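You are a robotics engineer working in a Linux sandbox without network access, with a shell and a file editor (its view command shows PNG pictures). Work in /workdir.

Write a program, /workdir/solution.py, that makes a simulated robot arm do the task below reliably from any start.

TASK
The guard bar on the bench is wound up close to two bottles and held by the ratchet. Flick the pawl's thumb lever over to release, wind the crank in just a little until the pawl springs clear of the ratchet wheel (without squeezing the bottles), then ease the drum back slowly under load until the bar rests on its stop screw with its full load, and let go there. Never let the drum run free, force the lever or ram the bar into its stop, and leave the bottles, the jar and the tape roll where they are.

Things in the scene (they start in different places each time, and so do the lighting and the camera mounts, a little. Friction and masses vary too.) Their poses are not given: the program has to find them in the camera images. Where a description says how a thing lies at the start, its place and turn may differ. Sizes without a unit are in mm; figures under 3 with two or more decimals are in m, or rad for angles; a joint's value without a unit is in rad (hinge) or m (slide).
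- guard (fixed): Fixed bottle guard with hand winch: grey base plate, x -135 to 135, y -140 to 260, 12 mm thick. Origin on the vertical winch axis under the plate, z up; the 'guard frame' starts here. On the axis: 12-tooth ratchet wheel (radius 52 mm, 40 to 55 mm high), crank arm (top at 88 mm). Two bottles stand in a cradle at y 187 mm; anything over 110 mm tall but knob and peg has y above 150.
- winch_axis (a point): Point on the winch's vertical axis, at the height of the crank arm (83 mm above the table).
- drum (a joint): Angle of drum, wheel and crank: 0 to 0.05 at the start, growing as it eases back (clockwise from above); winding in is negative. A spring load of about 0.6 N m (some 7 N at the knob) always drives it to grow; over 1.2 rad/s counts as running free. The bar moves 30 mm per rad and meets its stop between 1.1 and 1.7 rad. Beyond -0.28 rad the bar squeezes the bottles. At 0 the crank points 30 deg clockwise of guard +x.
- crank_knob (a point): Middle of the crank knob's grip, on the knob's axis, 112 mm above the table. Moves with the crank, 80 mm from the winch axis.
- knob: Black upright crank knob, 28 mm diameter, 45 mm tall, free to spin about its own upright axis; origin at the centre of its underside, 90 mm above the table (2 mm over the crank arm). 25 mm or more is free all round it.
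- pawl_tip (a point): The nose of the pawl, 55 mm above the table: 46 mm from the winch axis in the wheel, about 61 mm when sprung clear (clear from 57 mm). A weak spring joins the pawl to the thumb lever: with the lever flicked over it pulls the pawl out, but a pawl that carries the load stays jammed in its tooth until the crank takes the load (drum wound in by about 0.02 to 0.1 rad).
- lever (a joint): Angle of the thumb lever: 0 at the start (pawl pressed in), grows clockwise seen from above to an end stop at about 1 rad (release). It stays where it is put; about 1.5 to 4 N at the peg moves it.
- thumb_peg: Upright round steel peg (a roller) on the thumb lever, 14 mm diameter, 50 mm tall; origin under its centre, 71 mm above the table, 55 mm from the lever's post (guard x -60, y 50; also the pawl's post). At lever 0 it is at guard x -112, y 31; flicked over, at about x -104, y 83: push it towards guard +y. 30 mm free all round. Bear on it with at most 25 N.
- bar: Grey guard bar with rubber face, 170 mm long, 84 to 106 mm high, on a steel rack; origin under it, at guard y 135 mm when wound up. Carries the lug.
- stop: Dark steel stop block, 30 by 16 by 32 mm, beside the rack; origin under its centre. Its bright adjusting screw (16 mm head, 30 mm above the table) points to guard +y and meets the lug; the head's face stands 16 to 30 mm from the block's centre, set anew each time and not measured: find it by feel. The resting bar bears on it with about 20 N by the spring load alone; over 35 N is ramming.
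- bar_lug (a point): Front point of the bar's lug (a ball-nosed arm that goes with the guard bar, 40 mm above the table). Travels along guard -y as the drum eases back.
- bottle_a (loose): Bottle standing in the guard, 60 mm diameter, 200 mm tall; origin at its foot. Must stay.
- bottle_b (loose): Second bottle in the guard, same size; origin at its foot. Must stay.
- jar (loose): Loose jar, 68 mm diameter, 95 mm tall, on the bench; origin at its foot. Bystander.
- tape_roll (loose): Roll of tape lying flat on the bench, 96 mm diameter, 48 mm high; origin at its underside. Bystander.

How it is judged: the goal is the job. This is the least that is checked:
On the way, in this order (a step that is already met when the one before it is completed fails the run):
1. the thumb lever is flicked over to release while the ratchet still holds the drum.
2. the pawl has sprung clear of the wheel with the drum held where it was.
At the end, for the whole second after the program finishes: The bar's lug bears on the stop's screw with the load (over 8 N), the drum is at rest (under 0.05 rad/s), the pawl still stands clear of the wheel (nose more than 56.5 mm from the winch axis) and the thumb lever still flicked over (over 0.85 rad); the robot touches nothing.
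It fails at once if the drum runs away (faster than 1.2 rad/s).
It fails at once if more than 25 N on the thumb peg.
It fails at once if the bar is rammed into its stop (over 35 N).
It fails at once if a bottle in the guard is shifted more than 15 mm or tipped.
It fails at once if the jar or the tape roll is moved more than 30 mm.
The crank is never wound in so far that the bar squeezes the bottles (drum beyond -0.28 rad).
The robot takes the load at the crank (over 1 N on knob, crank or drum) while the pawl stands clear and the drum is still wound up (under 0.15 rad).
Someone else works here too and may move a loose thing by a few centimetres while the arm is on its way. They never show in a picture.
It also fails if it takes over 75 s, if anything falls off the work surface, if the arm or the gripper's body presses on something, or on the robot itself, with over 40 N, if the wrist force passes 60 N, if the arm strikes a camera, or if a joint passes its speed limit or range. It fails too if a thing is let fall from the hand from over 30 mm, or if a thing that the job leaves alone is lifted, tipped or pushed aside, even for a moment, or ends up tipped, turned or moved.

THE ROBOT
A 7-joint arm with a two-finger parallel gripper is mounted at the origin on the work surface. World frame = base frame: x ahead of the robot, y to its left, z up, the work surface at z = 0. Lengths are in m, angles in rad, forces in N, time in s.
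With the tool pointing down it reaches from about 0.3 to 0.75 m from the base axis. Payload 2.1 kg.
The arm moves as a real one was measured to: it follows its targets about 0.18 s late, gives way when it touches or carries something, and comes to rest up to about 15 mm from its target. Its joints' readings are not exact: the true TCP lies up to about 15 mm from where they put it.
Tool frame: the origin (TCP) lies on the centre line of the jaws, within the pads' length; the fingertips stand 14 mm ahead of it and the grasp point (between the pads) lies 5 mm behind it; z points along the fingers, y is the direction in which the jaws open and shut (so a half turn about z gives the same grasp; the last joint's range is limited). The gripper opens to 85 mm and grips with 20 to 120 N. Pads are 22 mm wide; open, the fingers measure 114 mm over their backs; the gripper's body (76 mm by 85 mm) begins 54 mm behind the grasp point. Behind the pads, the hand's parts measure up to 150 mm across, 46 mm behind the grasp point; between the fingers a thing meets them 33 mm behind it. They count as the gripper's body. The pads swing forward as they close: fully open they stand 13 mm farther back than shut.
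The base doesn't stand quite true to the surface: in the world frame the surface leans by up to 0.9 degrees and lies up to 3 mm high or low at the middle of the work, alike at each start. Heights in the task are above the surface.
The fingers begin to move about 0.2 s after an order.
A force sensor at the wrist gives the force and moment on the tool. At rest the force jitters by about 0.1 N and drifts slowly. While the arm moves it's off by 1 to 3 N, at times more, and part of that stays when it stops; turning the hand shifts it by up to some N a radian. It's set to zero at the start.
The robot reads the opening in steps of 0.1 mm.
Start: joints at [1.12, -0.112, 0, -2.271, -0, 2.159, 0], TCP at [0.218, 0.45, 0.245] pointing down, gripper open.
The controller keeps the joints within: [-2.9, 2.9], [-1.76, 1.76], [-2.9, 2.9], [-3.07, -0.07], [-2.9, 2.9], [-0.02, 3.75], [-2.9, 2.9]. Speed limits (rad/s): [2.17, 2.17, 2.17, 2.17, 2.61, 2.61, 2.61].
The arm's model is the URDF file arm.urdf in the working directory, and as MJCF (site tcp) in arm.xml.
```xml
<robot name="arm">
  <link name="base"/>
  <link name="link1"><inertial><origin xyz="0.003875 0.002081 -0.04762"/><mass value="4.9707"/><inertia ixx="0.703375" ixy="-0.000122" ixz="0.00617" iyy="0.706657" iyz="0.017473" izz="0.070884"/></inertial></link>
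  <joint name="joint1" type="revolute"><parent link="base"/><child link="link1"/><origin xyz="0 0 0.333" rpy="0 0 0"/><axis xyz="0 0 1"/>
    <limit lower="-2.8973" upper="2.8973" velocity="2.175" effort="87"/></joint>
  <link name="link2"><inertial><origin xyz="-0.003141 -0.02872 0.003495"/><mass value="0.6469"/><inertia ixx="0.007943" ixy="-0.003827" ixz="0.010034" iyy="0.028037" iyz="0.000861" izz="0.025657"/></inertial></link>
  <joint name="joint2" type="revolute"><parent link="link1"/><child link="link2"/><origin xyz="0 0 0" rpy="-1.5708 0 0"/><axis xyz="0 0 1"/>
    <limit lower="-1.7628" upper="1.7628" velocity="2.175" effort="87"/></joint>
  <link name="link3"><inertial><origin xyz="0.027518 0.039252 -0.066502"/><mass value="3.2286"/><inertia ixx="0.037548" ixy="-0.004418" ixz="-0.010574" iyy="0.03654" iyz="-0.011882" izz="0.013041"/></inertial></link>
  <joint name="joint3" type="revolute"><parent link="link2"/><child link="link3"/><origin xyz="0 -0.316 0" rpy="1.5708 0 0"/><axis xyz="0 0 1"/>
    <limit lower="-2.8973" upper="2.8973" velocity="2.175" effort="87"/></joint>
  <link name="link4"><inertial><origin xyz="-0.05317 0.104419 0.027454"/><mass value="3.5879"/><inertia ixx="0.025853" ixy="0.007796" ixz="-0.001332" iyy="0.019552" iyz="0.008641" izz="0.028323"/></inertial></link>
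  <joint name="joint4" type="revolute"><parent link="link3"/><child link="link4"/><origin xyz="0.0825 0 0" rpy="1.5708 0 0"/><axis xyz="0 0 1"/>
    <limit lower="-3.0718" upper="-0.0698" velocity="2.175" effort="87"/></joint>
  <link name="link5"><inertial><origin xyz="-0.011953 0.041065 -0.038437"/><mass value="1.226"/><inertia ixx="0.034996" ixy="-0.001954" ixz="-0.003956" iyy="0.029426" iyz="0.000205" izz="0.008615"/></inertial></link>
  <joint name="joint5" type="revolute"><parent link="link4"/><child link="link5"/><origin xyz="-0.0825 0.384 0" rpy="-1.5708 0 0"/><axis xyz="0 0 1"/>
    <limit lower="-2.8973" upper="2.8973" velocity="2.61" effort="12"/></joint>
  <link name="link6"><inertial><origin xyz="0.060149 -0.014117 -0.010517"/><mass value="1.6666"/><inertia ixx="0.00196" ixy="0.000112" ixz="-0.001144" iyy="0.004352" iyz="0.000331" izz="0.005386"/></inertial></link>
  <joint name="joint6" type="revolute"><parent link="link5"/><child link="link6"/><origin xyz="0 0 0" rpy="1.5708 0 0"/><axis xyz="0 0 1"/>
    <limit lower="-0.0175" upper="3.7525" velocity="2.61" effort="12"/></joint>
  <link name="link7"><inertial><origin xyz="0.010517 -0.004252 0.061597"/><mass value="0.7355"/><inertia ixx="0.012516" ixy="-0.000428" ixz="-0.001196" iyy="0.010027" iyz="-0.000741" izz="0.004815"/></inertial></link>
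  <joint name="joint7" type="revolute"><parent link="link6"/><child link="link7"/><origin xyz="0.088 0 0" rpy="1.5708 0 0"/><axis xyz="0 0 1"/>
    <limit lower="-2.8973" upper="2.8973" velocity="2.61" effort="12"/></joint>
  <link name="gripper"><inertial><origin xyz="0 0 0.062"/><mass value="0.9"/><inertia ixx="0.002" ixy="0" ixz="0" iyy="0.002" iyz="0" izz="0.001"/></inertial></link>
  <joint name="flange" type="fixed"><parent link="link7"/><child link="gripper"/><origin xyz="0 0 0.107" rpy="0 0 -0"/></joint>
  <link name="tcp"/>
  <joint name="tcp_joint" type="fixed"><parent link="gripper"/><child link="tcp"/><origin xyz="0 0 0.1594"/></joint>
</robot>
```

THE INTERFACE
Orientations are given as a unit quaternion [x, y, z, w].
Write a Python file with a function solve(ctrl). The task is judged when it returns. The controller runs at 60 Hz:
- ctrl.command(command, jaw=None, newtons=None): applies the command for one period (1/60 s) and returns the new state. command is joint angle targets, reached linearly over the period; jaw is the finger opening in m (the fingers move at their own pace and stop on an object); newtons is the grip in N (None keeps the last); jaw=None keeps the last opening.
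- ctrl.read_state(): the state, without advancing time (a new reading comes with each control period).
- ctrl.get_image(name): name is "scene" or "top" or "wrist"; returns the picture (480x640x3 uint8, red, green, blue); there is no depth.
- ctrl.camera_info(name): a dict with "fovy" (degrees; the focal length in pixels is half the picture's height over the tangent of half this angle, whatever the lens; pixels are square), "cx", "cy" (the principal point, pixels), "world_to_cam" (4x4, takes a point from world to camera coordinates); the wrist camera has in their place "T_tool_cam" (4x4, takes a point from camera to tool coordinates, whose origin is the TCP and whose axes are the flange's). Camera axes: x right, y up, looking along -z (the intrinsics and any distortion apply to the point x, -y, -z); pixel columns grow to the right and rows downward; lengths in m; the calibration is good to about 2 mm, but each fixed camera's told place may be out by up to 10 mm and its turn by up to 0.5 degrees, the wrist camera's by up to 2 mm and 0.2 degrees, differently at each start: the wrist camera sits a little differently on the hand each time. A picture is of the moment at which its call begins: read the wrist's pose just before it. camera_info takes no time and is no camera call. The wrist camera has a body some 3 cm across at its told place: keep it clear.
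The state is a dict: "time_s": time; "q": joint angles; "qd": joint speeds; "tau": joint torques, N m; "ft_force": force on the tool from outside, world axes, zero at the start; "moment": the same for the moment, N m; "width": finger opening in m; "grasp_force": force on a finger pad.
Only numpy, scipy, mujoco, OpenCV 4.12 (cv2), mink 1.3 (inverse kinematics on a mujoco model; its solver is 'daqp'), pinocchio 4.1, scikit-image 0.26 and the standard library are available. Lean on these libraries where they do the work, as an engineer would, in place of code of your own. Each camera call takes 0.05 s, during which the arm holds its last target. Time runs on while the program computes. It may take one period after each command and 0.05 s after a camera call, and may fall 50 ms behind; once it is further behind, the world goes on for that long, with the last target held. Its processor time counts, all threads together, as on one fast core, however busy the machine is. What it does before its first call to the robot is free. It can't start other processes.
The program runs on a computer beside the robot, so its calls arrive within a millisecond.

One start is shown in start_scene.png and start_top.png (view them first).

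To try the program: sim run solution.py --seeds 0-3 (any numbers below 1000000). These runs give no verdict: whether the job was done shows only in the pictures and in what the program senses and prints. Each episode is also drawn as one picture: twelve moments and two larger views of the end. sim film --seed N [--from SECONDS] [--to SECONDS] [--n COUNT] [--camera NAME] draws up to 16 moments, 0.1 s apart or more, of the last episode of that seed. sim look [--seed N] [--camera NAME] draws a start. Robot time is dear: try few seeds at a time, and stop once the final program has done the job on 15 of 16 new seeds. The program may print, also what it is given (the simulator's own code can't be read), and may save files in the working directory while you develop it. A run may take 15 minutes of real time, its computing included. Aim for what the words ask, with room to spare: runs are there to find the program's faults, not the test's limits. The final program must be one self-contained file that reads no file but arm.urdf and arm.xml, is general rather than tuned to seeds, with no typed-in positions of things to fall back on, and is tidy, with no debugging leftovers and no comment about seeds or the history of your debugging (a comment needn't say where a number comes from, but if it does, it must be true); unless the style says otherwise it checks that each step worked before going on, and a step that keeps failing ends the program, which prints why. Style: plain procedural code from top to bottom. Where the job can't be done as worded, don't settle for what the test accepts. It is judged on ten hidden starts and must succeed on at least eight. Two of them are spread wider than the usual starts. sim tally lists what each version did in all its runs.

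```bash
cd /workdir; ls -la; cat arm.xml; sim --help; nproc
```

View /workdir/start_scene.png

View /workdir/start_top.png

```text
total 812
drwxr-xr-x  3 agent agent   4096 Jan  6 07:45 .
drwxr-xr-x 23 root  root    4096 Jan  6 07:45 ..
-rw-r--r--  1 agent agent   3563 Jan  1  1970 arm.urdf
-rw-r--r--  1 agent agent   2536 Jan  1  1970 arm.xml
drwxr-xr-x  2 agent agent   4096 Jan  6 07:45 pics
-rw-r--r--  1 agent agent 402330 Jan  1  1970 start_scene.png
-rw-r--r--  1 agent agent 403054 Jan  1  1970 start_top.png
<mujoco model="arm">
  <compiler angle="radian" eulerseq="XYZ"/>
  <worldbody>
    <body name="link1" pos="0 0 0.333" euler="0 0 0">
      <joint name="joint1" axis="0 0 1" range="-2.8973 2.8973" armature="0.0803"/>
      <inertial pos="0.003875 0.002081 -0.04762" mass="4.9707" fullinertia="0.703375 0.706657 0.070884 -0.000122 0.00617 0.017473"/>
      <body name="link2" pos="0 0 0" euler="-1.5708 0 0">
        <joint name="joint2" axis="0 0 1" range="-1.7628 1.7628" armature="0.0133"/>
        <inertial pos="-0.003141 -0.02872 0.003495" mass="0.6469" fullinertia="0.007943 0.028037 0.025657 -0.003827 0.010034 0.000861"/>
        <body name="link3" pos="0 -0.316 0" euler="1.5708 0 0">
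          <joint name="joint3" axis="0 0 1" range="-2.8973 2.8973" armature="0.0404"/>
          <inertial pos="0.027518 0.039252 -0.066502" mass="3.2286" fullinertia="0.037548 0.03654 0.013041 -0.004418 -0.010574 -0.011882"/>
          <body name="link4" pos="0.0825 0 0" euler="1.5708 0 0">
            <joint name="joint4" axis="0 0 1" range="-3.0718 -0.0698" armature="0.0903"/>
            <inertial pos="-0.05317 0.104419 0.027454" mass="3.5879" fullinertia="0.025853 0.019552 0.028323 0.007796 -0.001332 0.008641"/>
            <body name="link5" pos="-0.0825 0.384 0" euler="-1.5708 0 0">
              <joint name="joint5" axis="0 0 1" range="-2.8973 2.8973" armature="0.109"/>
              <inertial pos="-0.011953 0.041065 -0.038437" mass="1.226" fullinertia="0.034996 0.029426 0.008615 -0.001954 -0.003956 0.000205"/>
              <body name="link6" pos="0 0 0" euler="1.5708 0 0">
                <joint name="joint6" axis="0 0 1" range="-0.0175 3.7525" armature="0.0854"/>
                <inertial pos="0.060149 -0.014117 -0.010517" mass="1.6666" fullinertia="0.00196 0.004352 0.005386 0.000112 -0.001144 0.000331"/>
                <body name="link7" pos="0.088 0 0" euler="1.5708 0 0">
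                  <joint name="joint7" axis="0 0 1" range="-2.8973 2.8973" armature="0.0305"/>
                  <inertial pos="0.010517 -0.004252 0.061597" mass="0.7355" fullinertia="0.012516 0.010027 0.004815 -0.000428 -0.001196 -0.000741"/>
                  <body name="gripper" pos="0 0 0.107" euler="0 0 -0">
                    <inertial pos="0 0 0.062" mass="0.9" diaginertia="0.002 0.002 0.001"/>
                    <site name="tcp" pos="0 0 0.1594"/>
                  </body>
                </body>
              </body>
            </body>
          </body>
        </body>
      </body>
    </body>
  </worldbody>
</mujoco>usage: sim [-h] {run,look,film,tally} ...

positional arguments:
  {run,look,film,tally}

options:
  -h, --help            show this help message and exit
4
```

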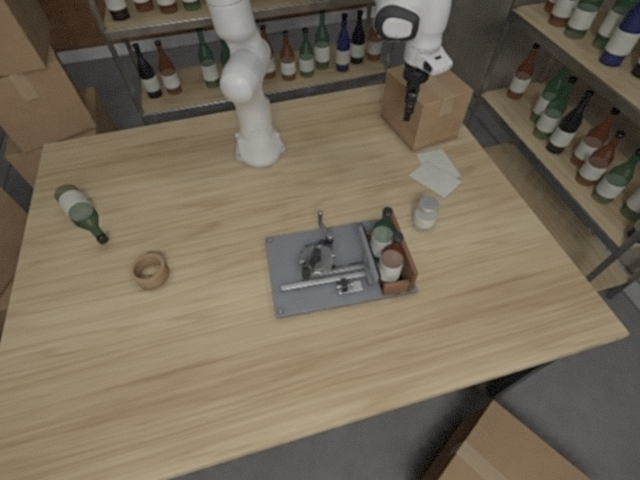

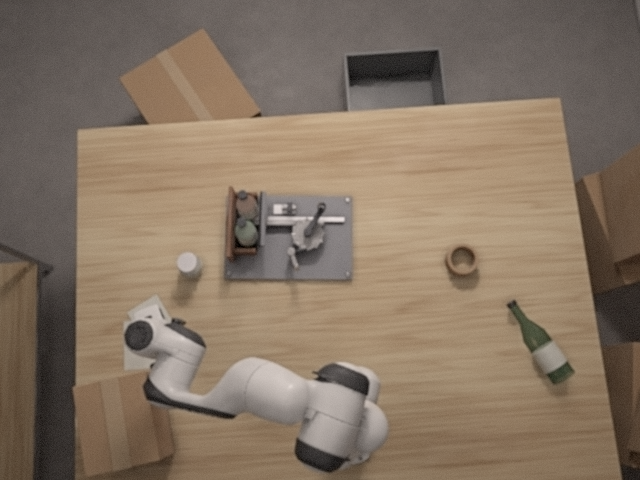

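```bash
cd /workdir; for c in run look film tally; do sim $c --help; done; for s in 1 2 3 4 5 6; do sim look --seed $s --camera top; done; sim look --seed 1 --camera wrist; ls pics
```

```text
usage: sim run [-h] [--seeds SEEDS] [--film] program

positional arguments:
  program

options:
  -h, --help     show this help message and exit
  --seeds SEEDS
  --film
usage: sim look [-h] [--seed SEED] [--camera CAMERA]

options:
  -h, --help       show this help message and exit
  --seed SEED
  --camera CAMERA
usage: sim film [-h] [--seed SEED] [--from START] [--to STOP] [--n N]
                [--camera CAMERA]

options:
  -h, --help       show this help message and exit
  --seed SEED
  --from START
  --to STOP
  --n N
  --camera CAMERA
usage: sim tally [-h] [program]

positional arguments:
  program

options:
  -h, --help  show this help message and exit
picture: /workdir/pics/look_1.png
picture: /workdir/pics/look_2.png
picture: /workdir/pics/look_3.png
picture: /workdir/pics/look_4.png
picture: /workdir/pics/look_5.png
picture: /workdir/pics/look_6.png
picture: /workdir/pics/look_7.png
look_1.png
look_2.png
look_3.png
look_4.png
look_5.png
look_6.png
look_7.png
```

```bash
cd /workdir; for s in 7 8 9 10 11 12; do sim look --seed $s --camera top; done; python -c "
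import cv2,numpy as np
ims=[cv2.imread(f'pics/look_{i}.png') for i in [1,2,3,4,5,6,8,9,10,11,12,13]]
print(ims[0].shape)
cv2.imwrite('m.png',np.vstack([np.hstack(ims[i:i+3]) for i in (0,3,6,9)]))"
```

View /workdir/m.png

View /workdir/pics/look_7.png

```text
picture: /workdir/pics/look_8.png
picture: /workdir/pics/look_9.png
picture: /workdir/pics/look_10.png
picture: /workdir/pics/look_11.png
picture: /workdir/pics/look_12.png
picture: /workdir/pics/look_13.png
(480, 640, 3)
```

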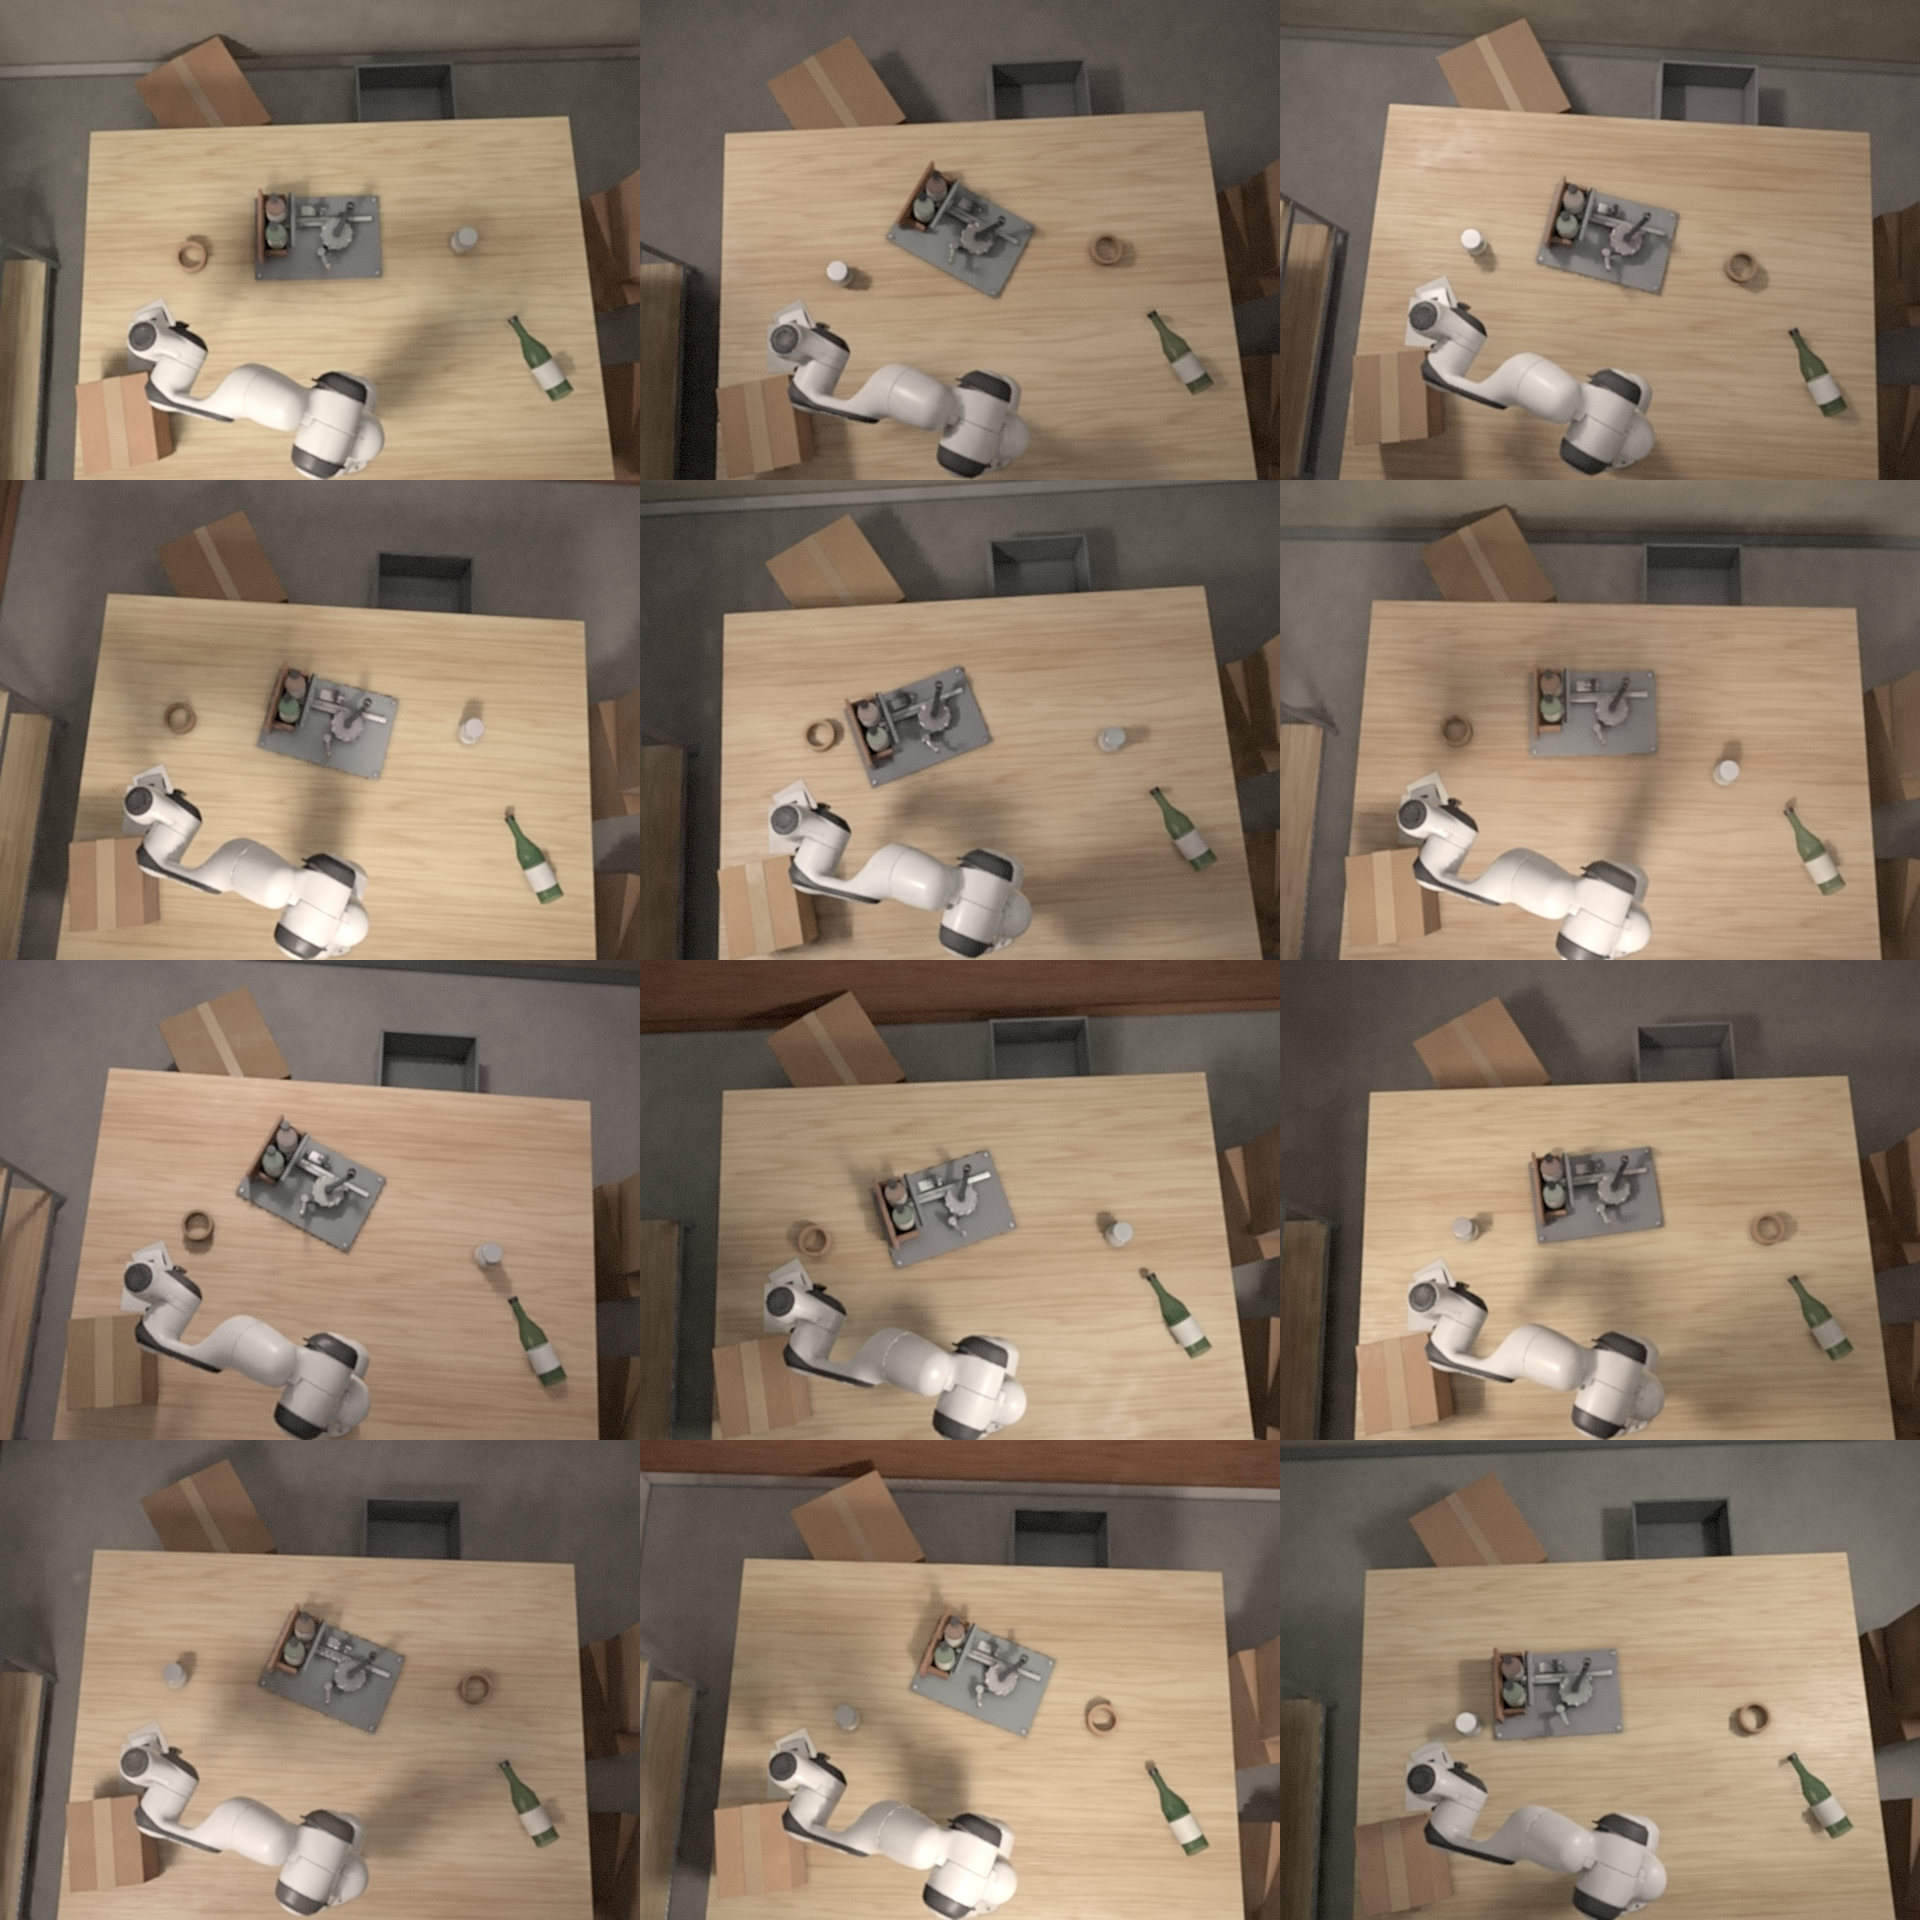

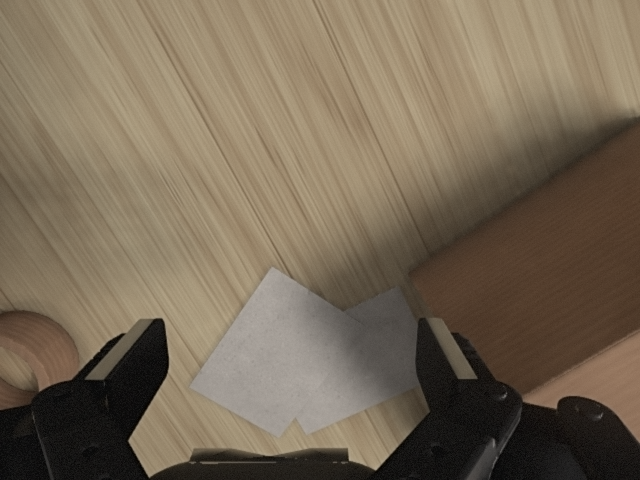

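```bash
cd /workdir; mkdir -p d; cat > probe0.py <<'E'
import numpy as np, pickle, time
def solve(ctrl):
    D={'s':ctrl.read_state()}
    for n in ('top','scene','wrist'):
        D[n]=(ctrl.camera_info(n),ctrl.get_image(n)); print(n,D[n][0])
    print(D['s'])
    pickle.dump(D,open(f'd/p0_{time.time():.3f}.pkl','wb'))
E
time sim run probe0.py --seeds 1-2; ls d
```

```text
seed 1: ran (1.45 s)
  peaks (forces smoothed over 0.04 s; joint_speed as a share of its limit): {'wrist_N': 0.11, 'joint_speed': 0.0}
  printed:
    top {'fovy': 40.56867505038198, 'cx': 312.840636106608, 'cy': 241.93362833028465, 'world_to_cam': array([[-0.03124633, -0.99933112, -0.0189996 ,  0.10520949],
           [ 0.97525355, -0.03464498,  0.21835806, -0.52421008],
           [-0.21887025, -0.01170654,  0.97568375, -1.95578386],
           [ 0.        ,  0.        ,  0.        ,  1.        ]])}
    scene {'fovy': 64.73855043963385, 'cx': 316.6471089206602, 'cy': 240.65149335801237, 'world_to_cam': array([[ 0.271181  ,  0.96241826,  0.01455877, -0.22492206],
           [-0.79341675,  0.21494695,  0.56946261,  0.34756805],
           [ 0.54493185, -0.16597861,  0.8218883 , -1.36537647],
           [ 0.        ,  0.        ,  0.        ,  1.        ]])}
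    wrist {'fovy': 59.21279601062559, 'cx': 321.5410487681545, 'cy': 243.3116174586893, 'T_tool_cam': array([[-8.73920388e-04, -9.57863588e-01, -2.87222186e-01,
            -7.23439877e-02],
           [-9.99999607e-01,  8.79621817e-04,  1.09191895e-04,
            -9.36046948e-03],
           [ 1.48055960e-04,  2.87222168e-01, -9.57863980e-01,
            -1.28676883e-01],
           [ 0.00000000e+00,  0.00000000e+00,  0.00000000e+00,
             1.00000000e+00]])}
    {'time_s': 0.0, 'q': array([ 1.12000193e+00, -1.12538074e-01,  2.20647979e-06, -2.26991034e+00,
            2.91586867e-06,  2.15908096e+00, -4.61339409e-06]), 'qd': array([-0.00157287,  0.00034511,  0.00168748,  0.00139057,  0.00103708,
            0.00160345,  0.00063323]), 'tau': array([ -0.11777615, -26.16540245,  -0.23156317,  22.11270822,
             0.58306611,   2.35829799,   0.12841735]), 'ft_force': array([0., 0., 0.]), 'moment': array([ 0.00549609, -0.01257479,  0.00372038]), 'grasp_force': 0.0, 'width': 0.085374}
seed 2: ran (1.45 s)
  peaks (forces smoothed over 0.04 s; joint_speed as a share of its limit): {'wrist_N': 0.11, 'joint_speed': 0.0}
  printed:
    top {'fovy': 40.56867505038198, 'cx': 312.840636106608, 'cy': 241.93362833028465, 'world_to_cam': array([[-0.05361447, -0.99854889, -0.00505907,  0.09467433],
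           [ 0.97410219, -0.05341501,  0.21970833, -0.54157151],
           [-0.21965974,  0.0068515 ,  0.97555249, -1.96307133],
           [ 0.        ,  0.        ,  0.        ,  1.        ]])}
    scene {'fovy': 64.73855043963385, 'cx': 316.6471089206602, 'cy': 240.65149335801237, 'world_to_cam': array([[ 0.21441565,  0.97674094, -0.00174902, -0.17886808],
           [-0.81347926,  0.17956677,  0.55317924,  0.37369909],
           [ 0.54062688, -0.11718749,  0.83306043, -1.3909617 ],
           [ 0.        ,  0.        ,  0.        ,  1.        ]])}
    wrist {'fovy': 59.21279601062559, 'cx': 321.5410487681545, 'cy': 243.3116174586893, 'T_tool_cam': array([[-8.73920388e-04, -9.57863588e-01, -2.87222186e-01,
            -7.23448513e-02],
           [-9.99999607e-01,  8.79621817e-04,  1.09191895e-04,
            -9.36177323e-03],
           [ 1.48055960e-04,  2.87222168e-01, -9.57863980e-01,
            -1.28676518e-01],
           [ 0.00000000e+00,  0.00000000e+00,  0.00000000e+00,
             1.00000000e+00]])}
    {'time_s': 0.0, 'q': array([ 1.12001739e+00, -1.12537681e-01,  9.59835339e-06, -2.26989997e+00,
           -9.58830898e-06,  2.15909018e+00,  3.04604517e-06]), 'qd': array([ 9.99765991e-04,  1.04000283e-03,  8.50774505e-04, -1.38582175e-03,
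            8.22078068e-04,  7.14787543e-04,  9.48642337e-05]), 'tau': array([ -0.11932447, -26.17472584,  -0.24674429,  22.10050612,
             0.57680073,   2.35508619,   0.1175895 ]), 'ft_force': array([0., 0., 0.]), 'moment': array([ 0.00138417,  0.00722131, -0.00393299]), 'grasp_force': 0.0, 'width': 0.085374}
2 run
p0_1799221666.127.pkl
p0_1799221666.283.pkl

real	0m4.107s
user	0m0.033s
sys	0m0.000s
```

```bash
cd /workdir; cat > t1.py <<'E'
import cv2,numpy as np
ims=[cv2.imread(f'pics/look_{i}.png') for i in [1,2,3,4,5,6,8,9,10,11,12,13]]
out=[]
for im in ims:
    f=cv2.GaussianBlur(im.astype(np.float32),(0,0),1)
    w=(f[...,2]-f[...,0])/(f[...,2]+f[...,0]+1)
    out.append(np.clip(w*500+60,0,255).astype(np.uint8)[100:340,140:460])
cv2.imwrite('m.png',np.vstack([np.hstack(out[i:i+4]) for i in (0,4,8)]))
cv2.imwrite('m2.png',cv2.resize(ims[0][170:300,230:400],None,fx=6,fy=6,interpolation=cv2.INTER_CUBIC))
E
python t1.py
```

View /workdir/m.png

View /workdir/m2.png

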